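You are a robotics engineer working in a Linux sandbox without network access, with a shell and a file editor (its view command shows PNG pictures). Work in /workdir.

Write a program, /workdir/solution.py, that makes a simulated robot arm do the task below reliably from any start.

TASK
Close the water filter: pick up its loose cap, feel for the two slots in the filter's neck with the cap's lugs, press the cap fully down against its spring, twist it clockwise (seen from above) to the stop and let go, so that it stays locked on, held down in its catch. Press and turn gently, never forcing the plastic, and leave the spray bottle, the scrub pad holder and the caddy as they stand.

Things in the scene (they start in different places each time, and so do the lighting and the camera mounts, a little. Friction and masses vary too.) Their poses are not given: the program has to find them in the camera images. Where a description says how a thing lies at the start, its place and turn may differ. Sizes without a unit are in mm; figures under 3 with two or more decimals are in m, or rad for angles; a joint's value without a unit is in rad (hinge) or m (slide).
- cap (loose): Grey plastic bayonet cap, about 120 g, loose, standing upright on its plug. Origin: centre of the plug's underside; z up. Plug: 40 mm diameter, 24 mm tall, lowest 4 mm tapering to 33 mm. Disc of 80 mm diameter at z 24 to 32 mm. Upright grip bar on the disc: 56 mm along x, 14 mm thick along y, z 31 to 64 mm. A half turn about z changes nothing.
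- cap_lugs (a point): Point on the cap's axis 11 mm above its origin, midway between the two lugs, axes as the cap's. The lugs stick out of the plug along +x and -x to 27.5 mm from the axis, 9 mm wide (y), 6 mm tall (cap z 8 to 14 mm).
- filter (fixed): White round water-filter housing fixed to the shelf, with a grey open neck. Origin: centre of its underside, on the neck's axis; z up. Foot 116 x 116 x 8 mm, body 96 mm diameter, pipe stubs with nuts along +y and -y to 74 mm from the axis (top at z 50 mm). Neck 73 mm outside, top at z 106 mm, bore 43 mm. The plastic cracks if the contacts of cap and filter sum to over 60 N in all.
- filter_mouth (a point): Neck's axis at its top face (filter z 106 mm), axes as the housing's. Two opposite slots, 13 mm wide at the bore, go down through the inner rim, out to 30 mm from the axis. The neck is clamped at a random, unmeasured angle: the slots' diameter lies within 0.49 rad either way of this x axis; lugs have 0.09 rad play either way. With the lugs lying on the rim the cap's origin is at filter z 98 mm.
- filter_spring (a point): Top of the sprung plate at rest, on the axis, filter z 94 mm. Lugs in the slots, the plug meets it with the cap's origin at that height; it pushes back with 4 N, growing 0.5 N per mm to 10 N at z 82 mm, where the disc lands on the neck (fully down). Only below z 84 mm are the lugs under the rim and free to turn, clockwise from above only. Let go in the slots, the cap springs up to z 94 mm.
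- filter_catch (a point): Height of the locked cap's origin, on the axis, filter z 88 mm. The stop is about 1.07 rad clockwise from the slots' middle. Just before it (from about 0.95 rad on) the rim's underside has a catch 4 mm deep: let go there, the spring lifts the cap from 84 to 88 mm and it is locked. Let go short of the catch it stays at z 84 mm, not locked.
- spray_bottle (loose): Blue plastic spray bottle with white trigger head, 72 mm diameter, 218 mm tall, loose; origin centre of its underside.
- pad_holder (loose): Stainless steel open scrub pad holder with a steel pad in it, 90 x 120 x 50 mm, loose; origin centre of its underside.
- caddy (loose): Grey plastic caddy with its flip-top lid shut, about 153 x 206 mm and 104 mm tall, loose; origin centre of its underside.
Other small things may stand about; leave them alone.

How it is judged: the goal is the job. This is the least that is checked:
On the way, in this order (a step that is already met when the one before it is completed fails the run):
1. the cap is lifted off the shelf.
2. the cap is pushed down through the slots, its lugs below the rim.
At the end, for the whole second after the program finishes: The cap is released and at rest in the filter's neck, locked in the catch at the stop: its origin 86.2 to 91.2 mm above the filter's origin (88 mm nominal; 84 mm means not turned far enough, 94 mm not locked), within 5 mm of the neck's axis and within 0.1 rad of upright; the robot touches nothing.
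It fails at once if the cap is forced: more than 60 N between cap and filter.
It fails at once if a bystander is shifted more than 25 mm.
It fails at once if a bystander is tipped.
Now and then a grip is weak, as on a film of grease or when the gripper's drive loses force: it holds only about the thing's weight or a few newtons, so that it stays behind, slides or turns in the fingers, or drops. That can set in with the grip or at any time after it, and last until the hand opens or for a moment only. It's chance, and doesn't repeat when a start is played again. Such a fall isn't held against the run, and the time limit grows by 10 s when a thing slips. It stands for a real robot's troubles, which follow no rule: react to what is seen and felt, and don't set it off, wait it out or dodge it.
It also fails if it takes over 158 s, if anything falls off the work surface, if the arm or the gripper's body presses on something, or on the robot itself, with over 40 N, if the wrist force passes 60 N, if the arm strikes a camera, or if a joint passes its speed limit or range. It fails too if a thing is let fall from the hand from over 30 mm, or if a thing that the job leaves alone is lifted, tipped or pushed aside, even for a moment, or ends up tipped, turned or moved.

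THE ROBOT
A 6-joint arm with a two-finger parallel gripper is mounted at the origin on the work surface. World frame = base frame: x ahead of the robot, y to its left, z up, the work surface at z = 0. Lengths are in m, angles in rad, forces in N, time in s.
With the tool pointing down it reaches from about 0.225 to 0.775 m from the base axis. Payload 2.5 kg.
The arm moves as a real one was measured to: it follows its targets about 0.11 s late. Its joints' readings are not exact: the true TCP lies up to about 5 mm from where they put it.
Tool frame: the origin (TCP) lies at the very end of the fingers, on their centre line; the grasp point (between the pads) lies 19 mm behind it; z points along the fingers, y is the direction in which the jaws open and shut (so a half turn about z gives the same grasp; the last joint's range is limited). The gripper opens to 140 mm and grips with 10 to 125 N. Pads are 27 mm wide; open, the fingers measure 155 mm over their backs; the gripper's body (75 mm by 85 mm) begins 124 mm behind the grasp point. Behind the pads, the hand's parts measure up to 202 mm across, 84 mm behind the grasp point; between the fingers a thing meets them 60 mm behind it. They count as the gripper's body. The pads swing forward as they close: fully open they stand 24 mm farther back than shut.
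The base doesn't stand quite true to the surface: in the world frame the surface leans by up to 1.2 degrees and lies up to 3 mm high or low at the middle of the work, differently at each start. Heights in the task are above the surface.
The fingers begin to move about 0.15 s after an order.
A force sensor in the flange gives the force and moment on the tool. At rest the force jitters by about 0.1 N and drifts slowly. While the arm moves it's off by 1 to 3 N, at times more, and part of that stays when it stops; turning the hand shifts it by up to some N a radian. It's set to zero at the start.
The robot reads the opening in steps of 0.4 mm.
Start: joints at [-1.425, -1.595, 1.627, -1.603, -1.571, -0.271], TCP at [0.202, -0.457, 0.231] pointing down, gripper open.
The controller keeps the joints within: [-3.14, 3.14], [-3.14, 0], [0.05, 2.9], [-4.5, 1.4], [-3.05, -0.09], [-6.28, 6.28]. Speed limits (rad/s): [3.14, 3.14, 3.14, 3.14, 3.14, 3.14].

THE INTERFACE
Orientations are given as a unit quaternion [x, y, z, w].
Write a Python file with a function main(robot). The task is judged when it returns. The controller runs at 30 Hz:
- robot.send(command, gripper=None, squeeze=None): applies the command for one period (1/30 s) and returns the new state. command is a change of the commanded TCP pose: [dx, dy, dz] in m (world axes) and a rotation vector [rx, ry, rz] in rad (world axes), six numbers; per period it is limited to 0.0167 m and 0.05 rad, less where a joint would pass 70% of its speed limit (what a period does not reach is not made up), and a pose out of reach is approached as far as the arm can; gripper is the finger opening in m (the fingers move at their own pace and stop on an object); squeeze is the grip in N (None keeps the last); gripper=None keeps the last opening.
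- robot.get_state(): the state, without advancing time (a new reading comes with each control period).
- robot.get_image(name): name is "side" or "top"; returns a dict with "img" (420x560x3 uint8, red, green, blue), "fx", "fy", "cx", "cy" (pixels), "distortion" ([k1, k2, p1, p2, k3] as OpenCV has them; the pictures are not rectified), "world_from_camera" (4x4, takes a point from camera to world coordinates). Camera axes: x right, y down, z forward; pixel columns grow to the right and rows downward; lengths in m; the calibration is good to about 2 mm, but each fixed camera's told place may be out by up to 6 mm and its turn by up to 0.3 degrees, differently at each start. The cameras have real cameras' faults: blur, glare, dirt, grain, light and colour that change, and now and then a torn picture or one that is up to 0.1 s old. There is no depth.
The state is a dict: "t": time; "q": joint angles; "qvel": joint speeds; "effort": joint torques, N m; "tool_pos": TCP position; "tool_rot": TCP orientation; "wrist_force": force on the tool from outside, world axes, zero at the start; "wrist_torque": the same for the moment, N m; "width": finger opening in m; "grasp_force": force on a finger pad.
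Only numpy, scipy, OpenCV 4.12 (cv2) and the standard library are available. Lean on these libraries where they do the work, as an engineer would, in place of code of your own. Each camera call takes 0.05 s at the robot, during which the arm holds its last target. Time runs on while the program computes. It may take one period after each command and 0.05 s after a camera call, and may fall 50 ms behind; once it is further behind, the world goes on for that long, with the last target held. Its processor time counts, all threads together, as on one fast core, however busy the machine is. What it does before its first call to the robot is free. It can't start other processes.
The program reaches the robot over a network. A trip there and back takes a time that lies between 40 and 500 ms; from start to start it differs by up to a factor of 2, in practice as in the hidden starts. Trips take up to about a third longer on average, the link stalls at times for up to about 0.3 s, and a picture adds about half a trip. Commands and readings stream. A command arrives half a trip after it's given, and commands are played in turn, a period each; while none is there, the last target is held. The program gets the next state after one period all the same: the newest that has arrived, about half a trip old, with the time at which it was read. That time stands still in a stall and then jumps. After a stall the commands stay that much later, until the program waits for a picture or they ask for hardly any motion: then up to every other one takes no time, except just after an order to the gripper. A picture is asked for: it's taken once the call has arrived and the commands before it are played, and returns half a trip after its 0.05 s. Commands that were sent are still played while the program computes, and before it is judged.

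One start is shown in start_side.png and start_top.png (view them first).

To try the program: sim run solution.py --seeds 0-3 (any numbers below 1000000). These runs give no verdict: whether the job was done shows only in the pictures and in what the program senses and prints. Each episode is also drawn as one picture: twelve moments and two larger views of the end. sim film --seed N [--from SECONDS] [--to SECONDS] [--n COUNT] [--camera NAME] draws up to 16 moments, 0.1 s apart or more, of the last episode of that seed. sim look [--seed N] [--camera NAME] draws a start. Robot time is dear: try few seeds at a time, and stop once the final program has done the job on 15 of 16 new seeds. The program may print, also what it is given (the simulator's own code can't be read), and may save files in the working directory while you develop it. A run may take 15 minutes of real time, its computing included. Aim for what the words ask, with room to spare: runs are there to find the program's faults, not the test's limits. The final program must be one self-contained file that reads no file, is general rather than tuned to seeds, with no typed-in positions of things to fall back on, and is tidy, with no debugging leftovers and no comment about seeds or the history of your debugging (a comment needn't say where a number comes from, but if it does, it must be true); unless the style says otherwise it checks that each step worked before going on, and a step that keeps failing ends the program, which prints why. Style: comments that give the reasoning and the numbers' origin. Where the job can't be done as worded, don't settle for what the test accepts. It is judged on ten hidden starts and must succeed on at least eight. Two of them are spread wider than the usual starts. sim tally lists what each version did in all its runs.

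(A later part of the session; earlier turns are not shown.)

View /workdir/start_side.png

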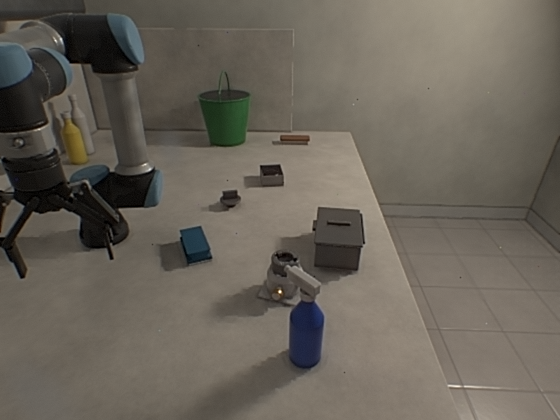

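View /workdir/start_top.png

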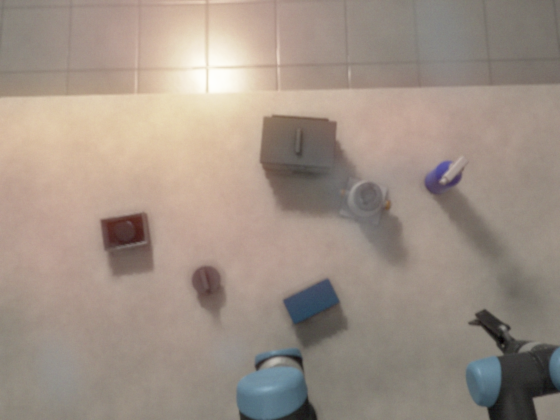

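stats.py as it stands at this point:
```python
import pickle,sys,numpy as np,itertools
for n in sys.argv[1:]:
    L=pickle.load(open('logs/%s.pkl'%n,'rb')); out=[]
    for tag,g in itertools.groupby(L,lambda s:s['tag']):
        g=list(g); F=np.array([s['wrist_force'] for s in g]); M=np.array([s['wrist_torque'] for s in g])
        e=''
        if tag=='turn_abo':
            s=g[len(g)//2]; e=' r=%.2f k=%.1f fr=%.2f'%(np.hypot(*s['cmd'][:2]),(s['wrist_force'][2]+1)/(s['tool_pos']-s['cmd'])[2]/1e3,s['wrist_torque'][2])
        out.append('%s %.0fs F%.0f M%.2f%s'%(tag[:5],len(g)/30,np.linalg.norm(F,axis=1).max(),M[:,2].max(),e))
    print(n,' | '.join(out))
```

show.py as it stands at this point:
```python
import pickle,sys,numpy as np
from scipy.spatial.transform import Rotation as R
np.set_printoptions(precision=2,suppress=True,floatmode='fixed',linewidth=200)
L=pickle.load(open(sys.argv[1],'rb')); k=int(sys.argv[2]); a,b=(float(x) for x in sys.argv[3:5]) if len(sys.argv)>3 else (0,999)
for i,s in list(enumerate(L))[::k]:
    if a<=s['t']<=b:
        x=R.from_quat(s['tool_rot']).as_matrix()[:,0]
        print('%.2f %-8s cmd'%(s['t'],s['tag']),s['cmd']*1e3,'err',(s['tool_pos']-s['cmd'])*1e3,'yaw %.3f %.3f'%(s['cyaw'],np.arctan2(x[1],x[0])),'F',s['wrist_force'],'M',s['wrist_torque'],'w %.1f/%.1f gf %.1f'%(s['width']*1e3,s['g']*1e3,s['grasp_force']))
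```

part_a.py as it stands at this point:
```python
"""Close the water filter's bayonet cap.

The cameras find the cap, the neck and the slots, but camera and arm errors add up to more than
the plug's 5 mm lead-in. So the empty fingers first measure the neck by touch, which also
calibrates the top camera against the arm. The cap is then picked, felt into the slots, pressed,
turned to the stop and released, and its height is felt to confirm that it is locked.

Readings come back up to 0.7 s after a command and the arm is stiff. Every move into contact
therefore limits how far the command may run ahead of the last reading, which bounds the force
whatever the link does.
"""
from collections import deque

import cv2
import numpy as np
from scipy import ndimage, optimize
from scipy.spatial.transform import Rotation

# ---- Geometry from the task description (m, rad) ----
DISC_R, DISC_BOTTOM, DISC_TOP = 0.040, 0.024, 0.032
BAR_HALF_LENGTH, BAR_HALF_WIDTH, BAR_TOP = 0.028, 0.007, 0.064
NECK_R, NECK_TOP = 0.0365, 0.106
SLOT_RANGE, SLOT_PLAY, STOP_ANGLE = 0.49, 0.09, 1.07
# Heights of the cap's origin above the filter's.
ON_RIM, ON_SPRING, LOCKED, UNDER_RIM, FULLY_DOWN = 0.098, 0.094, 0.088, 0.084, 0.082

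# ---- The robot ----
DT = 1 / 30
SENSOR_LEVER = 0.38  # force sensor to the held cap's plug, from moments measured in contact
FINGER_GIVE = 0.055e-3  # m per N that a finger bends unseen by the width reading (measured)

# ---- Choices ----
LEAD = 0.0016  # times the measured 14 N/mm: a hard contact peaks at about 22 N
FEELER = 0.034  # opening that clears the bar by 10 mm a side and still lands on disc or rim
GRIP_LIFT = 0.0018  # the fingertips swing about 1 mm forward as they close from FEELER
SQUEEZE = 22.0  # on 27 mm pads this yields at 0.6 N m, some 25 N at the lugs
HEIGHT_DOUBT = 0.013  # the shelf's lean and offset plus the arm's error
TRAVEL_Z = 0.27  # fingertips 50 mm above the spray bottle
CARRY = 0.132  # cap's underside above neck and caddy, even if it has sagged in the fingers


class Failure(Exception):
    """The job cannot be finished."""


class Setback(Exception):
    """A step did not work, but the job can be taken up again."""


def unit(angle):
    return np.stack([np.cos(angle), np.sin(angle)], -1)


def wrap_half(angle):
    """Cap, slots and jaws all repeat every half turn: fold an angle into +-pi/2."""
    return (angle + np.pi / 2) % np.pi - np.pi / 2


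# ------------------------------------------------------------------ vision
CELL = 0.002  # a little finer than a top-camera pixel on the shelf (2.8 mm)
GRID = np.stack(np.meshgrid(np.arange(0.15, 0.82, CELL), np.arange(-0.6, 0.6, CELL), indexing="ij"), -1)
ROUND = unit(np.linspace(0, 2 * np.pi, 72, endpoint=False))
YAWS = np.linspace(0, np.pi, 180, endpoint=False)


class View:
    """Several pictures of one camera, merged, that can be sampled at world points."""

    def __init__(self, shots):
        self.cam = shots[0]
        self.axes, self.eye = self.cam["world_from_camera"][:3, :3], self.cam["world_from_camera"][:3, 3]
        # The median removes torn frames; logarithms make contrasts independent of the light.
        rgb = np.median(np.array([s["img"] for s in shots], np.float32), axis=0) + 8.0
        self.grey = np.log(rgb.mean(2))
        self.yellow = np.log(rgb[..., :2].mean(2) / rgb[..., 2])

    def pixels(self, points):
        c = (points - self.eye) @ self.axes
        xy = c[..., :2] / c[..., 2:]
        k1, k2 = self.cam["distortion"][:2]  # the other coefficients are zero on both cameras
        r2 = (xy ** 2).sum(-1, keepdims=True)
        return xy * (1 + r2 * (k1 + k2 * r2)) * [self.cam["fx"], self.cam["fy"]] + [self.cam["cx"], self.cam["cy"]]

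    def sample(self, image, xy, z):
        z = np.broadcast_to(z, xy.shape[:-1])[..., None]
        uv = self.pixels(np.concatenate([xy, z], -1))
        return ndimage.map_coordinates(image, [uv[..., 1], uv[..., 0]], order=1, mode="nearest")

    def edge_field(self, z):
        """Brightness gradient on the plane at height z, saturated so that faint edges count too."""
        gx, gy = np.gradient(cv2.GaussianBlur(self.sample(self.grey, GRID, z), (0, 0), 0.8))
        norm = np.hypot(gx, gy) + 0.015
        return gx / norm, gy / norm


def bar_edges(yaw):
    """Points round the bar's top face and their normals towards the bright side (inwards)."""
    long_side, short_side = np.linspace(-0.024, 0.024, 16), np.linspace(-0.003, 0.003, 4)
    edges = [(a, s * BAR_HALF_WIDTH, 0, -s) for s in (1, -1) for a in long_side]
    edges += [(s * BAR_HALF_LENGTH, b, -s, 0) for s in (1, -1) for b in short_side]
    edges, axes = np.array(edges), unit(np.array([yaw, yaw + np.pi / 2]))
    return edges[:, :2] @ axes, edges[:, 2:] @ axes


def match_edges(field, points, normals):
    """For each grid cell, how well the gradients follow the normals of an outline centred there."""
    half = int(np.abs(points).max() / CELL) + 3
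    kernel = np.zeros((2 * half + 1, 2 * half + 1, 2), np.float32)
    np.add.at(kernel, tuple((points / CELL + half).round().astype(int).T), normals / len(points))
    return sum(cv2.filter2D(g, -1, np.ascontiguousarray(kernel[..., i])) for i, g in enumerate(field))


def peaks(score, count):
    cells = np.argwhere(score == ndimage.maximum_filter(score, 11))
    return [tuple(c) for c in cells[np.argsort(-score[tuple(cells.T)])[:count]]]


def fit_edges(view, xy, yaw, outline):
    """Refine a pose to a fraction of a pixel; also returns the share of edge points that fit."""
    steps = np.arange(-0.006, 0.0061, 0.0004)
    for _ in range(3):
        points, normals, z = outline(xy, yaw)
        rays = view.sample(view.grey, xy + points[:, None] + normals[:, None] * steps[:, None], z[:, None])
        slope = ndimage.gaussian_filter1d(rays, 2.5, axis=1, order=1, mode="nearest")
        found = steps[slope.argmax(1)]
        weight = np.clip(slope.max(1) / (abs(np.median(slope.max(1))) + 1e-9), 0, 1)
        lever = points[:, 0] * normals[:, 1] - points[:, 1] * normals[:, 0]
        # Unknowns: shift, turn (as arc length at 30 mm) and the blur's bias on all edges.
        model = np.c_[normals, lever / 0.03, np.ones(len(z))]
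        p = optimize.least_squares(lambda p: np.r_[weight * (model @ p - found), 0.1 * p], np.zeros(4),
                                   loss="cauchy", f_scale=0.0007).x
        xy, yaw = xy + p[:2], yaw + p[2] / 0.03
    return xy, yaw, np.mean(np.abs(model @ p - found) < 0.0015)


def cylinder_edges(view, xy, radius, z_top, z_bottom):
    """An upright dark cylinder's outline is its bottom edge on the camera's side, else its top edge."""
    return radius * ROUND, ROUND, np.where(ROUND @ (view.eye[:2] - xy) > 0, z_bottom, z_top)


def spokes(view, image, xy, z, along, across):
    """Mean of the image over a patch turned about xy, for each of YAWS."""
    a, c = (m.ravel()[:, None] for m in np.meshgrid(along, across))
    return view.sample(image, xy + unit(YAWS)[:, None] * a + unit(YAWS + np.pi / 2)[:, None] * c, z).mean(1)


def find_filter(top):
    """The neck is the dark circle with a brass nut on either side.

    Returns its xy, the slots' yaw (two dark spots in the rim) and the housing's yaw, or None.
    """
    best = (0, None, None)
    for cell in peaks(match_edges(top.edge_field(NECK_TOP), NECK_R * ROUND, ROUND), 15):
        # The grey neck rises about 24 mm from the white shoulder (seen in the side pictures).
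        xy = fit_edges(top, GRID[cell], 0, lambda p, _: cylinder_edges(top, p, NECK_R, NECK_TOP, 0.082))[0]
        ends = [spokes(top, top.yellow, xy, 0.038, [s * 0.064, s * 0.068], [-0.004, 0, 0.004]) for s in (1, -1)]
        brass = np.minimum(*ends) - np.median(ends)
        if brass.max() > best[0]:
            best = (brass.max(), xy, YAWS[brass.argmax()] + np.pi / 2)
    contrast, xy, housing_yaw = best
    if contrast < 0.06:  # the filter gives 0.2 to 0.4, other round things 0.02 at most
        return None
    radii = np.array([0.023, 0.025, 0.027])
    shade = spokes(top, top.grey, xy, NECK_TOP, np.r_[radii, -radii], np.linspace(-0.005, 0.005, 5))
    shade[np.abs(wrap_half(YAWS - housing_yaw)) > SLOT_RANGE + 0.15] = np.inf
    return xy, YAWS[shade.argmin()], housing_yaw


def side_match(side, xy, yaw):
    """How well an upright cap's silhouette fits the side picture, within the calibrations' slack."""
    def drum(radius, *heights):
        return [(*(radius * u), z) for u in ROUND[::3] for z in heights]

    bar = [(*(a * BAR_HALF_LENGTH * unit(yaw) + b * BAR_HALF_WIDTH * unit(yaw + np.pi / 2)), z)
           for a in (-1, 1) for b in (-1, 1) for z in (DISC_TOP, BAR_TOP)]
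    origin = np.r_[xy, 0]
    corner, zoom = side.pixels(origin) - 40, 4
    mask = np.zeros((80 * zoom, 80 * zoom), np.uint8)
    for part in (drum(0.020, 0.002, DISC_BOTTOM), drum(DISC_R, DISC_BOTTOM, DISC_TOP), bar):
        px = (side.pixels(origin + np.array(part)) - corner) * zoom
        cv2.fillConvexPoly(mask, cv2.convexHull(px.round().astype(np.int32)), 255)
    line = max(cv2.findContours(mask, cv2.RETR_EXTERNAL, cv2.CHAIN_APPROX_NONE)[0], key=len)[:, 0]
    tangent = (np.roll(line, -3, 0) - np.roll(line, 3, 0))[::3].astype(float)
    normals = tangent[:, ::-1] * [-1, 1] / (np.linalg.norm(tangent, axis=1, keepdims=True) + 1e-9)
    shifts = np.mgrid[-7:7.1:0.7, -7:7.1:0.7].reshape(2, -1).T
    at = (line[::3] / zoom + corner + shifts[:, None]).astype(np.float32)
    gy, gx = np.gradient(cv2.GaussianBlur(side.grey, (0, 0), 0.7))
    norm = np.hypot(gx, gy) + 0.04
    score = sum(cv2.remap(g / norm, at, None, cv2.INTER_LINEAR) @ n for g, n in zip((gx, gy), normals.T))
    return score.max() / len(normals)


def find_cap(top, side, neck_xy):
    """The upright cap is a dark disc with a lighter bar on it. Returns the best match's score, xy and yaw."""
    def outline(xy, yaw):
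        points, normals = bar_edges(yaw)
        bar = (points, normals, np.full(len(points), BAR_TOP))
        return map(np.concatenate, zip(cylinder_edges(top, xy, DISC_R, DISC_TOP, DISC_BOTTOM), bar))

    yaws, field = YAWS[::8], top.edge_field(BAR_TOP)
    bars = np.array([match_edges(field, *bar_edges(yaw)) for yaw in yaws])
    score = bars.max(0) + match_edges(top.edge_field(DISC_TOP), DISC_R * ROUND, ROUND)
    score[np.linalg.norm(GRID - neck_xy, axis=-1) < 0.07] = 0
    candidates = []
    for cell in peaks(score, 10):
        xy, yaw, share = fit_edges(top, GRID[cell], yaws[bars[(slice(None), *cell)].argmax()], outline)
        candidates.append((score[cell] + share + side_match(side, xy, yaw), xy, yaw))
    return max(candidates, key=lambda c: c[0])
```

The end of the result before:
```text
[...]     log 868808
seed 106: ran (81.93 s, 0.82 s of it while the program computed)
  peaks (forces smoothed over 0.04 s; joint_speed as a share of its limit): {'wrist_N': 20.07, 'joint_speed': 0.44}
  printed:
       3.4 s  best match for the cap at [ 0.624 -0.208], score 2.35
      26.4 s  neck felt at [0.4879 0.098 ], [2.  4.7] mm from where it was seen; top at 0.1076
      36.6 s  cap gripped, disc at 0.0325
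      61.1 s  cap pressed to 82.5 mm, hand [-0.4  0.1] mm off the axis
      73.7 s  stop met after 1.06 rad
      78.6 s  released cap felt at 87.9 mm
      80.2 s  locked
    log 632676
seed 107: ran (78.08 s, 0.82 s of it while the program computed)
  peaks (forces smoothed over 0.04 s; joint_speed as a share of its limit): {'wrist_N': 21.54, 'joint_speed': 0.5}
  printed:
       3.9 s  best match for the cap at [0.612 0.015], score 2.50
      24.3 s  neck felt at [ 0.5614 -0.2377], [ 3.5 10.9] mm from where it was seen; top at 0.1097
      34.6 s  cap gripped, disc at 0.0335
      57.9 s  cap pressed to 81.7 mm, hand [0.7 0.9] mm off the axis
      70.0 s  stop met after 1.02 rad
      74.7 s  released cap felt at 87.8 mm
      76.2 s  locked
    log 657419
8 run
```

```bash
cd /workdir; python3 - <<'E'
import pickle,glob,numpy as np
for f in glob.glob('logs/*.pkl'):
    L=[s for s in pickle.load(open(f,'rb')) if s['tag'] in('press','turn_abo')]
    print(f,round(min(s['grasp_force'] for s in L),1),end='; ')
E
cat > inj.py <<'E'
_step=Arm.step
_S=dict(on=False,done=False,n=0,z0=None,y0=None)
def _st(self,shift=(0,0,0),turn=0.0,opening=None,squeeze=None):
    S=_S
    if self.holding and S['z0'] is None: S['z0']=self.pos[2]; S['xy']=self.pos[:2].copy()
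    if self.holding and not S['on'] and not S['done']:
        tw=sys._getframe(2).f_code.co_name=='twist'
        if tw and S['y0'] is None: S['y0']=self.yaw
        if {'lift':True,'sag':True,'carry':np.linalg.norm(self.pos[:2]-S['xy'])>.10,'twist':tw and S['y0']-self.yaw>.35,
            'neck':sys._getframe(1).f_code.co_name=='press'}[MODE]:
            S['on']=True; opening=.026 if MODE=='twist' else .017; print('inject',MODE)
    elif S['on']:
        S['n']+=1
        if opening is not None: S['on']=False; S['done']=True
        elif {'lift':self.pos[2]-S['z0']>.04,'sag':self.pos[2]-S['z0']>.007,'carry':S['n']>10,'neck':S['n']>10,'twist':False}[MODE]:
            opening=0.; S['on']=False; S['done']=True
    _step(self,shift,turn,opening,squeeze)
Arm.step=_st
E
i=30; for m in carry sag twist neck; do (cat dev.py; echo "MODE='$m'"; cat inj.py) > dev_$m.py; sim run dev_$m.py --seeds $i; i=$((i+1)); done | tee out.txt;  N=$(awk '/ log /{print $2}' out.txt); python3 stats.py $N
```

```text
logs/553694.pkl 22.3; logs/162393.pkl 22.0; logs/810485.pkl 22.5; logs/019081.pkl 22.3; logs/490378.pkl 22.0; logs/955528.pkl 22.2; logs/582826.pkl 22.4; logs/632676.pkl 22.3; logs/953597.pkl 22.4; logs/868808.pkl 22.2; logs/849340.pkl 22.4; logs/657419.pkl 22.1; logs/285930.pkl 22.3; logs/875474.pkl 22.3; logs/886568.pkl 22.2; logs/404541.pkl 22.1; seed 30: stopped at 63.81 s: the force at the wrist passed 60 N (63.81 s, 2.16 s of it while the program computed)
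  peaks (forces smoothed over 0.04 s; joint_speed as a share of its limit): {'wrist_N': 64.58, 'joint_speed': 0.44}
  printed:
       3.9 s  best match for the cap at [0.643 0.288], score 2.80
      26.2 s  neck felt at [ 0.4521 -0.2291], [ 7.9 -0.6] mm from where it was seen; top at 0.1073
      37.7 s  cap gripped, disc at 0.0322
    inject carry
      41.7 s  setback: the cap slipped out of the fingers
      50.5 s  best match for the cap at [0.534 0.262], score 2.00
      54.3 s  best match for the cap at [0.534 0.263], score 2.05
      58.2 s  best match for the cap at [0.533 0.263], score 2.05
    log 384074
seed 30 drawn, picture: /workdir/pics/film_38_30.png
1 run
seed 31: ran (101.27 s, 0.77 s of it while the program computed)
  peaks (forces smoothed over 0.04 s; joint_speed as a share of its limit): {'wrist_N': 22.02, 'joint_speed': 0.44}
  printed:
       3.7 s  best match for the cap at [ 0.594 -0.269], score 2.26
      25.0 s  neck felt at [0.585  0.2003], [-6.6 -0.2] mm from where it was seen; top at 0.1114
      35.6 s  cap gripped, disc at 0.0339
    inject sag
      53.9 s  cap pressed to 96.2 mm, hand [-1.5  0. ] mm off the axis
      53.9 s  setback: the cap has shifted in the fingers
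      70.7 s  released cap felt at 92.0 mm
      80.5 s  cap pressed to 80.5 mm, hand [-0.3 -0.1] mm off the axis
      93.8 s  stop met after 1.08 rad
      98.0 s  released cap felt at 87.7 mm
      99.5 s  locked
    log 339971
seed 31 drawn, picture: /workdir/pics/film_39_31.png
1 run
seed 32: ran (130.6 s, 0.82 s of it while the program computed)
  peaks (forces smoothed over 0.04 s; joint_speed as a share of its limit): {'wrist_N': 21.65, 'joint_speed': 0.44}
  printed:
       3.8 s  best match for the cap at [ 0.401 -0.175], score 3.06
      26.1 s  neck felt at [0.5631 0.0919], [ 5.3 -6.1] mm from where it was seen; top at 0.1095
      38.3 s  cap gripped, disc at 0.0336
      63.2 s  cap pressed to 81.8 mm, hand [-0.7  0. ] mm off the axis
    inject twist
      70.0 s  setback: the cap turns in the fingers
      79.6 s  released cap felt at 84.5 mm
      85.7 s  cap pressed to 80.6 mm, hand [-0. -0.] mm off the axis
      88.1 s  setback: the cap turns in the fingers
     101.1 s  released cap felt at 91.2 mm
     111.5 s  cap pressed to 80.8 mm, hand [-0.5 -0.3] mm off the axis
     123.0 s  stop met after 0.99 rad
     127.2 s  released cap felt at 88.1 mm
     128.7 s  locked
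    log 073120
seed 32 drawn, picture: /workdir/pics/film_40_32.png
1 run
seed 33: ran (69.66 s, 0.74 s of it while the program computed)
  peaks (forces smoothed over 0.04 s; joint_speed as a share of its limit): {'wrist_N': 21.26, 'joint_speed': 0.44}
  printed:
       3.8 s  best match for the cap at [ 0.448 -0.204], score 2.82
      27.6 s  neck felt at [0.6041 0.2241], [3.7 3.2] mm from where it was seen; top at 0.1064
      38.6 s  cap gripped, disc at 0.0360
    inject neck
      45.8 s  setback: the cap slipped out of the fingers
      66.3 s  released cap felt at 90.9 mm
      67.8 s  locked
    log 168842
seed 33 drawn, picture: /workdir/pics/film_41_33.png
1 run
384074 measu 11s F24 M0.05 | pinch 4s F21 M0.22 | measu 2s F21 M0.21 | pinch 4s F23 M0.06 | measu 1s F23 M0.04 | fetch 10s F8 M0.09 | grip 2s F19 M0.06 | fetch 4s F3 M0.08 | recov 2s F4 M0.10 | look_ 3s F4 M0.10 | fetch 5s F4 M0.09
339971 measu 10s F19 M0.07 | pinch 4s F22 M0.03 | measu 2s F22 M0.04 | pinch 4s F20 M0.25 | measu 1s F20 M0.25 | fetch 9s F5 M-0.01 | grip 2s F18 M0.01 | fetch 6s F5 M-0.03 | press 12s F19 M-0.02 | recov 1s F19 M-0.03 | relea 6s F17 M-0.05 | probe 10s F5 M-0.04 | grip 2s F5 M-0.03 | press 8s F20 M0.00 | turn_ 13s F20 M0.19 r=0.62 k=11.5 fr=0.01 | twist 0s F13 M0.34 | relea 2s F14 M0.54 | probe 2s F8 M-0.03 | run 2s F7 M-0.03
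073120 measu 11s F19 M0.12 | pinch 4s F15 M0.03 | measu 2s F11 M0.02 | pinch 4s F18 M0.02 | measu 1s F18 M0.02 | fetch 10s F8 M-0.00 | grip 2s F22 M-0.02 | fetch 5s F4 M0.01 | press 20s F22 M-0.00 | turn_ 7s F21 M0.05 r=0.57 k=12.5 fr=0.03 | recov 3s F10 M0.04 | relea 2s F9 M-0.02 | probe 4s F5 M-0.01 | grip 2s F8 M0.02 | press 4s F18 M0.01 | turn_ 2s F18 M0.02 r=0.57 k=11.5 fr=0.00 | recov 2s F16 M0.03 | relea 6s F13 M0.03 | probe 4s F5 M-0.00 | grip 2s F7 M0.04 | press 9s F20 M0.07 | turn_ 11s F19 M0.22 r=0.57 k=11.6 fr=0.03 | twist 0s F16 M0.38 | relea 2s F15 M0.48 | probe 2s F6 M0.01 | run 2s F7 M0.02
168842 measu 13s F20 M0.01 | pinch 4s F21 M0.01 | measu 2s F21 M0.02 | pinch 4s F4 M0.01 | measu 1s F3 M0.00 | fetch 9s F4 M0.02 | grip 2s F20 M0.01 | fetch 6s F4 M0.01 | press 1s F3 M0.01 | recov 1s F3 M0.01 | relea 2s F4 M0.01 | probe 17s F4 M0.01 | run 2s F5 M0.01
```

```bash
cd /workdir; sim film --seed 30 --from 40.6 --to 42.2 --n 12; python3 show.py logs/073120.pkl 12 64 92 | cut -c1-190; python3 - <<'E'
import pickle,cv2,numpy as np
from part_a import *
I=pickle.load(open('logs/384074.img','rb'))
r=[]
for n,im in I[4:8][2:]:
    v=View([im]); uv=v.pixels(np.array([.534,.262,.03]))
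    r.append(cv2.resize(cv2.getRectSubPix(im['img'],(90,90),tuple(uv)),(630,630),interpolation=cv2.INTER_CUBIC)[:,:,::-1])
cv2.imwrite('pics/z.png',np.hstack(r))
E
```

View /workdir/pics/z.png

```text
picture: /workdir/pics/part_0_30.png
64.22 turn_abo cmd [562.15  91.95 117.95] err [ 1.05 -0.16  1.29] yaw -3.454 2.853 F [-0.85  1.65 14.95] M [-0.11  0.06  0.03] w 13.2/0.0 gf 23.9
64.62 turn_abo cmd [562.15  91.96 118.00] err [ 0.94 -0.19  1.26] yaw -3.463 2.843 F [-1.16  0.72 14.77] M [-0.18  0.14  0.05] w 13.2/0.0 gf 23.8
65.02 turn_abo cmd [562.15  91.97 118.05] err [ 0.86 -0.19  1.21] yaw -3.482 2.826 F [-1.05  1.32 14.48] M [-0.19  0.29  0.03] w 13.2/0.0 gf 23.8
65.41 turn_abo cmd [562.15  91.98 118.10] err [ 0.82 -0.19  1.17] yaw -3.492 2.814 F [-0.77  1.38 14.00] M [-0.19  0.34  0.02] w 13.2/0.0 gf 23.8
65.83 turn_abo cmd [562.15  92.00 118.14] err [ 0.78 -0.18  1.14] yaw -3.509 2.798 F [-0.53  0.70 13.38] M [-0.18  0.36  0.02] w 13.2/0.0 gf 23.7
66.22 turn_abo cmd [562.15  92.01 118.17] err [ 0.76 -0.17  1.11] yaw -3.522 2.785 F [-0.77  1.03 13.14] M [-0.16  0.37  0.03] w 13.2/0.0 gf 23.7
66.63 turn_abo cmd [562.14  92.02 118.20] err [ 0.73 -0.16  1.09] yaw -3.538 2.770 F [-0.85  1.00 12.76] M [-0.14  0.37  0.02] w 13.2/0.0 gf 23.6
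67.03 turn_abo cmd [562.14  92.03 118.23] err [ 0.71 -0.14  1.07] yaw -3.550 2.756 F [-0.91  1.83 12.30] M [-0.13  0.38  0.01] w 13.2/0.0 gf 23.6
67.38 turn_abo cmd [562.14  92.04 118.25] err [ 0.69 -0.14  1.06] yaw -3.565 2.743 F [-1.07  1.37 11.85] M [-0.11  0.37  0.02] w 13.2/0.0 gf 23.6
67.80 turn_abo cmd [562.14  92.06 118.26] err [ 0.68 -0.13  1.06] yaw -3.578 2.728 F [-1.31  1.04 12.17] M [-0.08  0.38  0.04] w 13.2/0.0 gf 23.6
68.23 turn_abo cmd [562.14  92.07 118.28] err [ 0.67 -0.12  1.04] yaw -3.592 2.715 F [-1.78  1.33 12.17] M [-0.06  0.37  0.04] w 13.2/0.0 gf 23.6
68.60 turn_abo cmd [562.14  92.08 118.30] err [ 0.66 -0.12  1.03] yaw -3.605 2.702 F [-1.53  1.43 11.43] M [-0.07  0.38  0.02] w 13.2/0.0 gf 23.6
69.03 turn_abo cmd [562.17  92.20 118.31] err [ 0.62 -0.21  1.02] yaw -3.724 2.687 F [-1.86  1.87 11.90] M [-0.04  0.38  0.02] w 13.2/0.0 gf 23.5
69.43 turn_abo cmd [562.22  92.31 118.32] err [ 0.57 -0.29  1.01] yaw -3.849 2.658 F [-1.22  1.38 11.76] M [-0.01  0.40  0.03] w 13.2/26.0 gf 23.5
69.77 turn_abo cmd [562.26  92.41 118.34] err [ 0.55 -0.25  1.02] yaw -3.961 2.545 F [-1.95  0.86 11.61] M [0.05 0.44 0.03] w 13.2/26.0 gf 23.5
70.22 recover  cmd [562.28  92.44 118.34] err [ 0.19 -0.44  0.63] yaw -3.997 2.415 F [-2.78 -0.28  7.96] M [-0.70  0.85  0.01] w 25.9/26.0 gf 4.1
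70.62 recover  cmd [562.28  92.44 118.34] err [ 0.24 -0.31  0.64] yaw -3.997 2.298 F [-2.89 -0.39  8.26] M [-0.66  0.86  0.02] w 25.9/26.0 gf 4.1
71.03 recover  cmd [562.28  92.44 118.34] err [ 0.24 -0.30  0.64] yaw -3.994 2.286 F [-3.05  0.10  8.12] M [-0.66  0.86  0.02] w 25.9/26.0 gf 4.1
71.38 recover  cmd [562.28  92.44 118.34] err [ 0.24 -0.30  0.64] yaw -3.915 2.286 F [-3.12 -0.01  8.41] M [-0.65  0.88  0.03] w 25.9/26.0 gf 4.1
71.82 recover  cmd [562.28  92.44 118.34] err [ 0.32 -0.39  0.66] yaw -3.768 2.300 F [-1.68 -0.03  7.62] M [-0.90  0.55 -0.04] w 25.9/26.0 gf 4.0
72.22 recover  cmd [562.28  92.44 118.34] err [ 0.45 -0.56  0.74] yaw -3.621 2.401 F [-1.37 -1.94  7.74] M [-1.24  0.36 -0.06] w 25.9/26.0 gf 4.1
72.62 recover  cmd [562.28  92.44 118.34] err [ 0.47 -0.63  0.74] yaw -3.543 2.551 F [-2.24 -1.40  8.43] M [-1.38  0.30 -0.04] w 25.9/26.0 gf 4.1
73.01 release  cmd [562.26  92.30 119.88] err [ 0.55 -0.59 -0.75] yaw -3.539 2.684 F [-0.76 -1.83  7.85] M [-1.59  0.21 -0.08] w 25.9/26.0 gf 4.1
73.38 release  cmd [562.24  92.11 120.34] err [ 0.59 -0.41 -1.20] yaw -3.539 2.741 F [-0.89 -2.20  8.26] M [-1.51  0.12 -0.07] w 25.9/26.0 gf 3.9
73.83 release  cmd [562.23  91.97 121.32] err [ 0.28 -0.08 -0.84] yaw -3.539 2.744 F [-0.03  0.32  2.69] M [-0.67 -0.14 -0.06] w 25.9/26.0 gf 1.1
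74.22 release  cmd [562.23  91.94 121.85] err [ 0.15 -0.07 -1.10] yaw -3.539 2.744 F [-0.00  1.47  1.38] M [-0.35 -0.11 -0.06] w 25.9/26.0 gf 0.7
74.62 release  cmd [562.23  91.94 122.24] err [-0.04  0.02 -0.56] yaw -3.539 2.744 F [-0.95  2.67 -0.26] M [ 0.00  0.16 -0.04] w 25.9/34.0 gf 0.2
75.03 release  cmd [562.23  91.94 122.24] err [-0.04  0.03 -0.13] yaw -3.539 2.744 F [-1.00  2.71 -0.51] M [ 0.02  0.13 -0.04] w 25.9/34.0 gf 0.2
75.42 probe    cmd [563.07  91.88 124.16] err [-0.80  0.09 -1.85] yaw -3.539 2.744 F [-0.80  2.36 -0.11] M [ 0.05  0.01 -0.03] w 34.1/34.0 gf 0.4
75.83 probe    cmd [563.10  91.87 124.24] err [-0.83  0.10 -1.89] yaw -3.539 2.744 F [-0.60  2.52 -0.06] M [ 0.07  0.05 -0.03] w 34.1/34.0 gf 0.3
76.20 probe    cmd [563.10  91.87 124.24] err [-0.03  0.01 -0.00] yaw -3.539 2.744 F [-1.08  2.37  0.34] M [ 0.01  0.11 -0.03] w 34.1/34.0 gf 0.2
76.62 probe    cmd [563.10  91.87 122.78] err [-0.04  0.01  1.46] yaw -3.539 2.744 F [-1.04  2.29  0.48] M [ 0.02  0.12 -0.03] w 34.1/34.0 gf 0.2
77.02 probe    cmd [563.10  91.87 122.49] err [-0.02  0.01  1.70] yaw -3.539 2.744 F [-1.20  2.12  0.44] M [-0.00  0.13 -0.03] w 34.1/34.0 gf 0.2
77.38 probe    cmd [563.10  91.87 121.41] err [ 0.37 -0.19  1.55] yaw -3.539 2.744 F [0.39 1.38 2.92] M [-0.38 -0.45 -0.02] w 34.1/34.0 gf 1.5
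77.78 probe    cmd [563.10  91.87 121.08] err [ 0.46 -0.20  1.59] yaw -3.539 2.744 F [1.05 0.89 3.25] M [-0.42 -0.64 -0.01] w 34.1/34.0 gf 1.6
78.23 probe    cmd [563.10  91.87 120.20] err [ 0.65 -0.28  1.59] yaw -3.539 2.744 F [1.76 0.49 3.88] M [-0.54 -0.98 -0.02] w 34.1/34.0 gf 1.8
78.63 probe    cmd [563.10  91.87 119.81] err [ 0.68 -0.30  1.52] yaw -3.539 2.744 F [1.93 0.24 3.57] M [-0.58 -1.04 -0.02] w 34.1/34.0 gf 1.8
79.01 probe    cmd [563.10  91.87 119.12] err [ 0.75 -0.35  1.59] yaw -3.539 2.744 F [ 2.20 -0.06  3.91] M [-0.68 -1.17 -0.01] w 34.1/34.0 gf 2.0
79.42 probe    cmd [563.10  91.87 118.67] err [ 0.80 -0.38  1.58] yaw -3.539 2.744 F [ 2.49 -0.01  4.08] M [-0.74 -1.29 -0.03] w 34.1/34.0 gf 2.2
79.82 grip     cmd [563.10  91.87 121.67] err [ 0.88 -0.37 -1.92] yaw -3.539 2.743 F [1.90 0.25 5.23] M [-0.63 -1.18 -0.04] w 34.1/34.0 gf 2.6
80.22 grip     cmd [563.10  91.87 121.80] err [ 0.84 -0.37 -2.26] yaw -3.539 2.744 F [1.46 0.22 5.82] M [-0.64 -0.96 -0.04] w 34.1/20.7 gf 3.2
80.60 grip     cmd [563.10  91.87 121.80] err [ 0.01 -0.03  0.01] yaw -3.539 2.744 F [-0.66  1.57  0.62] M [-0.12  0.05 -0.02] w 32.9/0.0 gf 0.3
81.01 grip     cmd [563.10  91.87 121.80] err [0.09 0.01 0.14] yaw -3.539 2.744 F [-0.28  1.61  1.54] M [-0.00 -0.00 -0.03] w 19.3/0.0 gf 0.7
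81.41 grip     cmd [563.10  91.87 121.80] err [0.11 0.07 0.17] yaw -3.539 2.744 F [0.13 2.39 1.38] M [ 0.17 -0.08  0.00] w 13.5/0.0 gf 11.7
81.80 press    cmd [563.10  91.87 120.25] err [0.11 0.08 1.69] yaw -3.539 2.744 F [0.41 2.52 1.26] M [ 0.19 -0.10 -0.00] w 13.9/0.0 gf 2.1
82.23 press    cmd [563.10  91.87 119.95] err [0.20 0.04 1.26] yaw -3.539 2.744 F [0.28 2.49 2.78] M [ 0.11 -0.12 -0.02] w 13.9/0.0 gf 2.2
82.62 press    cmd [563.10  91.87 118.89] err [ 0.25 -0.05  1.65] yaw -3.539 2.744 F [-0.78  2.03  3.69] M [-0.06 -0.06 -0.02] w 13.9/0.0 gf 2.5
82.99 press    cmd [563.10  91.87 118.61] err [ 0.37 -0.08  1.62] yaw -3.539 2.744 F [-1.15  1.62  6.29] M [-0.10  0.06 -0.01] w 13.9/0.0 gf 3.9
83.43 press    cmd [563.10  91.87 117.91] err [ 0.49 -0.08  1.65] yaw -3.539 2.744 F [-0.84  1.76  7.56] M [-0.10  0.13 -0.02] w 13.9/0.0 gf 4.4
83.83 press    cmd [563.10  91.87 117.58] err [ 0.50 -0.08  1.53] yaw -3.539 2.744 F [-1.41  2.03  8.24] M [-0.08  0.15 -0.02] w 13.9/0.0 gf 4.5
84.23 press    cmd [563.10  91.87 116.97] err [ 0.52 -0.08  1.62] yaw -3.539 2.744 F [-1.07  1.76  8.57] M [-0.10  0.15 -0.02] w 13.9/0.0 gf 4.7
84.59 press    cmd [563.10  91.87 116.60] err [ 0.54 -0.09  1.58] yaw -3.539 2.744 F [-1.47  1.05  9.95] M [-0.13  0.19 -0.01] w 13.9/0.0 gf 5.5
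85.03 press    cmd [563.10  91.87 116.32] err [ 0.78 -0.18  1.73] yaw -3.539 2.744 F [-1.78  0.85 13.05] M [-0.29  0.29 -0.02] w 14.3/0.0 gf 7.3
85.43 press    cmd [563.10  91.87 116.30] err [ 1.01 -0.24  1.65] yaw -3.539 2.744 F [-2.49  1.00 17.08] M [-0.35  0.38 -0.02] w 14.3/0.0 gf 9.2
85.79 turn_abo cmd [563.09  91.86 116.33] err [ 1.07 -0.24  1.60] yaw -3.557 2.744 F [-2.53  0.88 17.25] M [-0.38  0.40 -0.02] w 14.3/0.0 gf 9.5
86.23 turn_abo cmd [563.08  91.85 116.40] err [ 1.07 -0.23  1.53] yaw -3.567 2.744 F [-2.41  0.75 17.51] M [-0.36  0.36 -0.01] w 14.3/0.0 gf 9.4
86.61 turn_abo cmd [563.08  91.84 116.47] err [ 1.10 -0.26  1.47] yaw -3.586 2.719 F [-1.74  0.74 16.46] M [-0.40  0.12 -0.00] w 14.7/0.0 gf 9.0
87.00 turn_abo cmd [563.08  91.84 116.52] err [ 1.08 -0.25  1.44] yaw -3.595 2.715 F [-1.48  1.00 15.45] M [-0.40  0.05  0.00] w 14.7/0.0 gf 8.6
87.43 turn_abo cmd [563.08  91.84 116.56] err [ 1.02 -0.23  1.41] yaw -3.640 2.692 F [-1.57  0.94 15.14] M [-0.34  0.10  0.01] w 15.5/0.0 gf 8.4
87.81 turn_abo cmd [563.08  91.84 116.60] err [ 1.00 -0.23  1.37] yaw -3.780 2.686 F [-1.27  0.93 15.20] M [-0.31  0.09  0.01] w 15.5/0.0 gf 8.2
88.21 recover  cmd [563.07  91.84 116.62] err [ 0.95 -0.20  1.33] yaw -3.868 2.605 F [-0.85  0.74 14.52] M [-0.24  0.11  0.00] w 17.8/0.0 gf 7.8
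88.62 recover  cmd [563.07  91.84 116.62] err [ 0.88 -0.15  1.27] yaw -3.868 2.462 F [-0.60  1.21 13.69] M [-0.15  0.08  0.02] w 22.4/0.0 gf 7.2
88.96 recover  cmd [563.07  91.84 116.62] err [ 0.86 -0.13  1.25] yaw -3.868 2.416 F [-1.25  1.99 12.64] M [-0.15  0.06  0.02] w 24.0/0.0 gf 7.0
89.38 recover  cmd [563.07  91.84 116.62] err [ 0.85 -0.13  1.24] yaw -3.823 2.416 F [-1.31  2.10 12.48] M [-0.15  0.06  0.01] w 24.0/0.0 gf 7.0
89.83 recover  cmd [563.07  91.84 116.62] err [ 0.89 -0.14  1.24] yaw -3.685 2.420 F [-0.72  2.37 12.18] M [-0.12 -0.11 -0.02] w 24.0/0.0 gf 6.3
90.22 recover  cmd [563.07  91.84 116.62] err [ 0.90 -0.06  1.23] yaw -3.542 2.505 F [ 0.29  2.46 12.21] M [ 0.06 -0.19 -0.04] w 24.0/0.0 gf 6.1
90.59 release  cmd [563.07  91.84 116.80] err [ 0.90 -0.06  1.05] yaw -3.488 2.644 F [-0.32  2.40 12.75] M [ 0.05 -0.16 -0.02] w 24.0/0.0 gf 6.1
91.01 release  cmd [563.07  91.84 118.78] err [ 0.90 -0.06 -0.93] yaw -3.488 2.771 F [-1.06  2.36 11.90] M [ 0.04 -0.16 -0.03] w 24.0/0.0 gf 6.1
91.42 release  cmd [563.07  91.84 119.30] err [ 0.65 -0.03 -0.86] yaw -3.488 2.795 F [-0.31  2.53  8.54] M [ 0.04 -0.20 -0.04] w 24.0/0.0 gf 4.2
91.83 release  cmd [563.07  91.84 120.76] err [ 0.61 -0.03 -0.96] yaw -3.488 2.795 F [-0.60  2.21  7.82] M [ 0.05 -0.20 -0.03] w 24.0/0.0 gf 3.9
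```

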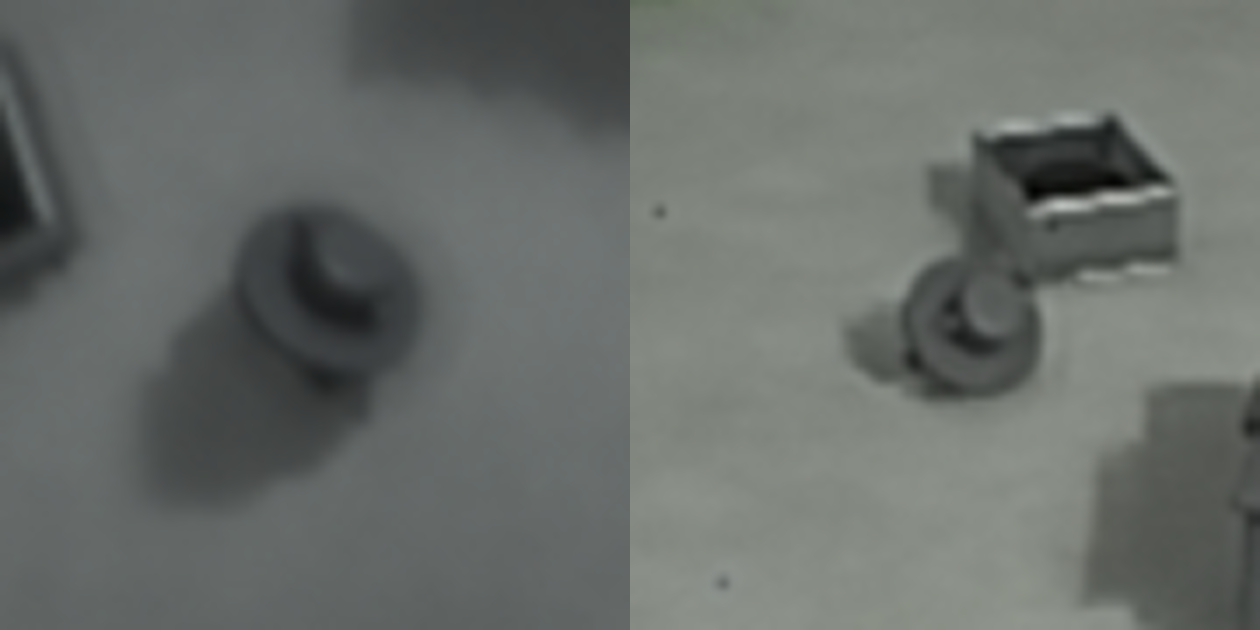

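View /workdir/pics/part_0_30.png

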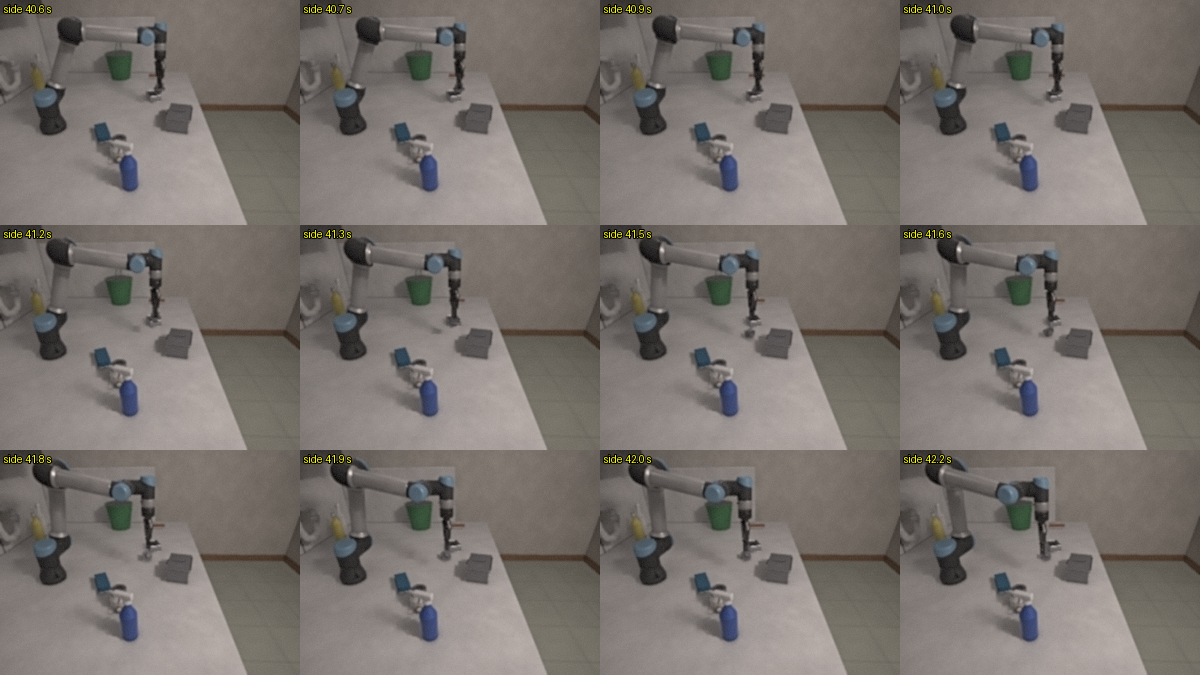

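```bash
cd /workdir; python3 show.py logs/168842.pkl 15 58 67 | cut -c1-190;  python3 show.py logs/553694.pkl 5 66.5 69.2 | cut -c1-190; sed 's/candidates.append((score\[cell\] + share + side_match(side, xy, yaw), xy, yaw))/candidates.append((score[cell] + share + side_match(side, xy, yaw), xy, yaw, bars.max(0)[cell], score[cell]-bars.max(0)[cell], share))/; s/return max(candidates.*/return sorted(candidates,key=lambda c:-c[0])/' part_a.py > va.py; python3 - <<'E'
import pickle,glob,numpy as np
from va import *
S=[(f,pickle.load(open(f,'rb'))) for f in sorted(glob.glob('data/*.pkl'))]
for f in glob.glob('logs/*.img'):
    I=pickle.load(open(f,'rb'))
    for k in range(0,len(I),4): S.append((f+str(k),dict(top=[i for n,i in I[k:k+3]],side=[I[k+3][1]])))
R=[]
for f,d in S:
    t,s=View(d['top']),View(d['side']); F=find_filter(t); c=find_cap(t,s,F[0])
    R.append((c[0][0],f,*c[0][3:],c[1][0],c[1][3],c[1][4]))
for r in sorted(R): print('%.2f %s bar %.2f disc %.2f share %.2f | next %.2f bar %.2f disc %.2f'%r)
E
```

```text
58.36 probe    cmd [604.11 224.09 141.22] err [-0.00 -0.00  1.68] yaw -0.314 -0.314 F [-0.80 -0.56  0.16] M [-0.00  0.00 -0.01] w 34.1/34.0 gf 0.0
58.84 probe    cmd [604.11 224.09 139.89] err [-0.01 -0.00  1.72] yaw -0.314 -0.314 F [-0.75 -0.59 -0.12] M [ 0.01  0.01 -0.00] w 34.1/34.0 gf 0.0
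59.38 probe    cmd [604.11 224.09 138.65] err [-0.01 -0.00  1.62] yaw -0.314 -0.314 F [-0.75 -0.99 -0.09] M [ 0.00 -0.00  0.00] w 34.1/34.0 gf 0.0
59.88 probe    cmd [604.11 224.09 137.37] err [-0.01 -0.00  1.63] yaw -0.314 -0.314 F [-0.30 -1.23 -0.07] M [-0.00  0.01 -0.00] w 34.1/34.0 gf 0.0
60.37 probe    cmd [604.11 224.09 136.15] err [-0.01 -0.00  1.65] yaw -0.314 -0.314 F [-0.55 -0.42 -0.33] M [ 0.01 -0.00 -0.00] w 34.1/34.0 gf 0.0
60.84 probe    cmd [604.11 224.09 134.82] err [-0.01 -0.00  1.72] yaw -0.314 -0.314 F [-0.65 -0.50  0.11] M [0.01 0.00 0.00] w 34.1/34.0 gf 0.0
61.29 probe    cmd [604.11 224.09 133.61] err [-0.01 -0.00  1.77] yaw -0.314 -0.314 F [-0.74 -0.01 -0.16] M [ 0.00  0.01 -0.01] w 34.1/34.0 gf 0.0
61.87 probe    cmd [604.11 224.09 132.29] err [-0.01 -0.00  1.66] yaw -0.314 -0.314 F [-0.49  0.17  0.34] M [-0.01 -0.00 -0.00] w 34.1/34.0 gf 0.0
62.35 probe    cmd [604.11 224.09 131.03] err [-0.01 -0.00  1.68] yaw -0.314 -0.314 F [-0.59 -0.82  0.22] M [ 0.00  0.00 -0.00] w 34.1/34.0 gf 0.0
62.87 probe    cmd [604.11 224.09 129.83] err [-0.01 -0.00  1.70] yaw -0.314 -0.314 F [-0.97 -0.77  0.53] M [ 0.00  0.01 -0.01] w 34.1/34.0 gf 0.0
63.35 probe    cmd [604.11 224.09 128.54] err [-0.01 -0.00  1.61] yaw -0.314 -0.314 F [-0.79 -0.68  0.50] M [0.00 0.01 0.00] w 34.1/34.0 gf 0.0
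63.86 probe    cmd [604.11 224.09 127.38] err [-0.00 -0.00  1.69] yaw -0.314 -0.314 F [-0.42 -1.16  0.50] M [ 0.00  0.00 -0.01] w 34.1/34.0 gf 0.0
64.37 probe    cmd [604.11 224.09 125.99] err [-0.00 -0.00  1.70] yaw -0.314 -0.314 F [-0.75 -1.39  0.42] M [-0.00  0.00 -0.00] w 34.1/34.0 gf 0.0
64.87 probe    cmd [604.11 224.09 124.73] err [-0.00 -0.00  1.65] yaw -0.314 -0.314 F [-0.44 -1.46  1.37] M [-0.05  0.09 -0.01] w 34.1/34.0 gf 0.6
65.36 probe    cmd [604.11 224.09 123.67] err [ 0.05 -0.02  1.71] yaw -0.314 -0.314 F [-1.63 -1.58  2.92] M [-0.13  0.32 -0.01] w 34.1/34.0 gf 1.3
65.88 probe    cmd [604.11 224.09 122.50] err [ 0.07 -0.02  1.69] yaw -0.314 -0.314 F [-1.43 -1.33  3.35] M [-0.17  0.37 -0.01] w 34.1/34.0 gf 1.6
66.35 run      cmd [604.11 224.09 122.54] err [ 0.09 -0.03  0.73] yaw -0.314 -0.314 F [-1.37 -1.48  3.48] M [-0.20  0.41 -0.02] w 34.1/34.0 gf 1.9
66.86 run      cmd [604.11 224.09 186.20] err [  0.10  -0.03 -63.96] yaw -0.314 -0.314 F [-1.79 -2.09  4.22] M [-0.23  0.45 -0.01] w 34.1/34.0 gf 2.1
66.58 probe    cmd [ 594.04 -240.35  123.72] err [-0.47 -0.42 -1.59] yaw -1.936 -1.936 F [-1.01  1.06  0.10] M [-0.05 -0.14  0.00] w 34.1/34.0 gf 0.3
66.74 probe    cmd [ 594.13 -240.29  124.01] err [-0.56 -0.48 -1.89] yaw -1.936 -1.936 F [-1.38  1.33  0.30] M [-0.05 -0.14  0.01] w 34.1/34.0 gf 0.3
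66.92 probe    cmd [ 594.13 -240.29  124.01] err [-0.56 -0.43 -1.85] yaw -1.936 -1.936 F [-1.60  1.45 -0.29] M [-0.01 -0.02 -0.00] w 34.1/34.0 gf 0.1
67.08 probe    cmd [ 594.13 -240.29  124.01] err [-0.22 -0.13 -0.66] yaw -1.936 -1.936 F [-1.63  1.46  0.21] M [0.02 0.01 0.00] w 34.1/34.0 gf 0.0
67.27 probe    cmd [ 594.13 -240.29  124.01] err [-0.00 -0.00 -0.01] yaw -1.936 -1.936 F [-2.32  0.70  0.15] M [0.01 0.02 0.01] w 34.1/34.0 gf 0.0
67.40 probe    cmd [ 594.13 -240.29  124.01] err [-0.01  0.00  0.00] yaw -1.936 -1.936 F [-2.20  0.74  0.22] M [0.01 0.03 0.02] w 34.1/34.0 gf 0.0
67.59 probe    cmd [ 594.13 -240.29  123.47] err [-0.01  0.01  0.55] yaw -1.936 -1.936 F [-2.39  0.84 -0.08] M [0.01 0.02 0.01] w 34.1/34.0 gf 0.0
67.76 probe    cmd [ 594.13 -240.29  122.37] err [-0.01  0.00  1.65] yaw -1.936 -1.936 F [-2.22  0.57 -0.11] M [0.01 0.03 0.02] w 34.1/34.0 gf 0.0
67.93 probe    cmd [ 594.13 -240.29  122.11] err [-0.01  0.00  1.91] yaw -1.936 -1.936 F [-2.15  0.71  0.11] M [0.01 0.01 0.01] w 34.1/34.0 gf 0.0
68.10 probe    cmd [ 594.13 -240.29  121.93] err [ 0.00 -0.01  1.52] yaw -1.936 -1.936 F [-2.39  0.30  0.16] M [0.01 0.02 0.01] w 34.1/34.0 gf 0.0
68.20 probe    cmd [ 594.13 -240.29  121.29] err [-0.02  0.01  1.45] yaw -1.936 -1.936 F [-2.07  0.81  0.19] M [0.01 0.03 0.01] w 34.1/34.0 gf 0.0
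68.37 probe    cmd [ 594.13 -240.29  120.55] err [-0.02  0.01  1.66] yaw -1.936 -1.936 F [-1.94  0.69  0.06] M [0.01 0.02 0.00] w 34.1/34.0 gf 0.0
68.56 probe    cmd [ 594.13 -240.29  120.23] err [ 0.01 -0.01  1.86] yaw -1.936 -1.936 F [-2.60  1.06  2.00] M [0.10 0.19 0.00] w 34.1/34.0 gf 0.9
68.70 run      cmd [ 594.13 -240.29  121.10] err [ 0.06 -0.08  0.84] yaw -1.936 -1.936 F [-3.74  1.06  5.52] M [0.21 0.63 0.01] w 34.1/34.0 gf 2.7
68.88 run      cmd [ 594.13 -240.29  149.91] err [  0.09  -0.12 -28.62] yaw -1.936 -1.936 F [-3.45  0.91  6.04] M [0.23 0.67 0.00] w 34.1/34.0 gf 3.0
69.10 run      cmd [ 594.13 -240.29  183.99] err [  0.09  -0.13 -63.19] yaw -1.936 -1.936 F [-3.43  1.27  6.14] M [0.26 0.71 0.01] w 34.1/34.0 gf 3.1
2.00 logs/384074.img4 bar 0.58 disc 0.51 share 0.38 | next 1.85 bar 0.25 disc 0.81
2.05 logs/384074.img12 bar 0.59 disc 0.52 share 0.39 | next 1.82 bar 0.26 disc 0.81
2.05 data/g004.pkl bar 0.67 disc 0.31 share 0.48 | next 1.77 bar 0.27 disc 0.74
2.05 logs/384074.img8 bar 0.58 disc 0.53 share 0.40 | next 1.84 bar 0.77 disc 0.18
2.26 logs/339971.img0 bar 0.54 disc 0.71 share 0.62 | next 1.93 bar 0.75 disc 0.26
2.31 data/g014.pkl bar 0.60 disc 0.68 share 0.63 | next 1.92 bar 0.38 disc 0.76
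2.34 logs/810485.img0 bar 0.59 disc 0.70 share 0.65 | next 1.89 bar 0.42 disc 0.74
2.34 data/g000.pkl bar 0.41 disc 0.60 share 0.61 | next 1.76 bar 0.65 disc 0.33
2.35 logs/632676.img0 bar 0.58 disc 0.61 share 0.71 | next 2.00 bar 0.31 disc 0.82
2.50 logs/657419.img0 bar 0.80 disc 0.42 share 0.55 | next 1.88 bar 0.52 disc 0.45
2.56 data/g013.pkl bar 0.43 disc 0.73 share 0.66 | next 1.85 bar 0.30 disc 0.80
2.66 logs/875474.img0 bar 0.60 disc 0.77 share 0.78 | next 1.86 bar 0.61 disc 0.43
2.67 data/g016.pkl bar 0.57 disc 0.69 share 0.74 | next 1.91 bar 0.35 disc 0.75
2.68 logs/886568.img0 bar 0.57 disc 0.70 share 0.75 | next 1.87 bar 0.37 disc 0.75
2.68 logs/953597.img0 bar 0.57 disc 0.76 share 0.78 | next 1.81 bar 0.30 disc 0.72
2.71 data/g003.pkl bar 0.56 disc 0.76 share 0.80 | next 1.91 bar 0.29 disc 0.74
2.76 logs/955528.img0 bar 0.63 disc 0.81 share 0.81 | next 2.03 bar 0.58 disc 0.46
2.77 data/g009.pkl bar 0.66 disc 0.79 share 0.74 | next 1.81 bar 0.67 disc 0.28
2.79 data/g018.pkl bar 0.69 disc 0.81 share 0.85 | next 1.85 bar 0.30 disc 0.75
2.79 logs/868808.img0 bar 0.59 disc 0.73 share 0.74 | next 1.70 bar 0.44 disc 0.44
2.80 logs/384074.img0 bar 0.66 disc 0.74 share 0.75 | next 1.86 bar 0.26 disc 0.80
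2.82 data/g005.pkl bar 0.46 disc 0.79 share 0.76 | next 1.88 bar 0.57 disc 0.40
2.82 logs/168842.img0 bar 0.62 disc 0.82 share 0.86 | next 2.05 bar 0.33 disc 0.81
2.84 data/g019.pkl bar 0.59 disc 0.76 share 0.70 | next 1.82 bar 0.25 disc 0.72
2.84 data/g011.pkl bar 0.62 disc 0.70 share 0.73 | next 1.68 bar 0.43 disc 0.38
2.84 logs/162393.img0 bar 0.67 disc 0.75 share 0.74 | next 1.85 bar 0.24 disc 0.74
2.86 data/g002.pkl bar 0.60 disc 0.77 share 0.76 | next 2.05 bar 0.42 disc 0.74
2.88 logs/019081.img0 bar 0.61 disc 0.77 share 0.76 | next 1.84 bar 0.35 disc 0.77
2.93 logs/490378.img0 bar 0.66 disc 0.82 share 0.73 | next 1.95 bar 0.39 disc 0.81
2.95 data/g010.pkl bar 0.51 disc 0.83 share 0.82 | next 1.84 bar 0.25 disc 0.75
2.97 data/g015.pkl bar 0.66 disc 0.82 share 0.77 | next 2.18 bar 0.38 disc 0.81
2.99 data/g012.pkl bar 0.66 disc 0.83 share 0.87 | next 1.86 bar 0.74 disc 0.15
3.00 logs/849340.img0 bar 0.61 disc 0.83 share 0.79 | next 1.89 bar 0.65 disc 0.37
3.01 data/g007.pkl bar 0.71 disc 0.82 share 0.73 | next 1.87 bar 0.54 disc 0.33
3.01 data/g006.pkl bar 0.62 disc 0.83 share 0.79 | next 1.87 bar 0.66 disc 0.38
3.02 data/g001.pkl bar 0.66 disc 0.78 share 0.79 | next 1.89 bar 0.32 disc 0.78
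3.06 logs/073120.img0 bar 0.69 disc 0.80 share 0.81 | next 1.81 bar 0.26 disc 0.66
3.09 data/g008.pkl bar 0.71 disc 0.78 share 0.79 | next 1.85 bar 0.52 disc 0.39
3.09 logs/553694.img0 bar 0.69 disc 0.82 share 0.79 | next 1.84 bar 0.74 disc 0.37
3.10 logs/404541.img0 bar 0.62 disc 0.86 share 0.88 | next 1.94 bar 0.21 disc 0.81
3.12 logs/285930.img0 bar 0.74 disc 0.82 share 0.77 | next 1.68 bar 0.52 disc 0.38
3.18 data/g017.pkl bar 0.65 disc 0.86 share 0.86 | next 1.82 bar 0.69 disc 0.36
3.18 logs/582826.img0 bar 0.65 disc 0.86 share 0.86 | next 1.85 bar 0.69 disc 0.36
```

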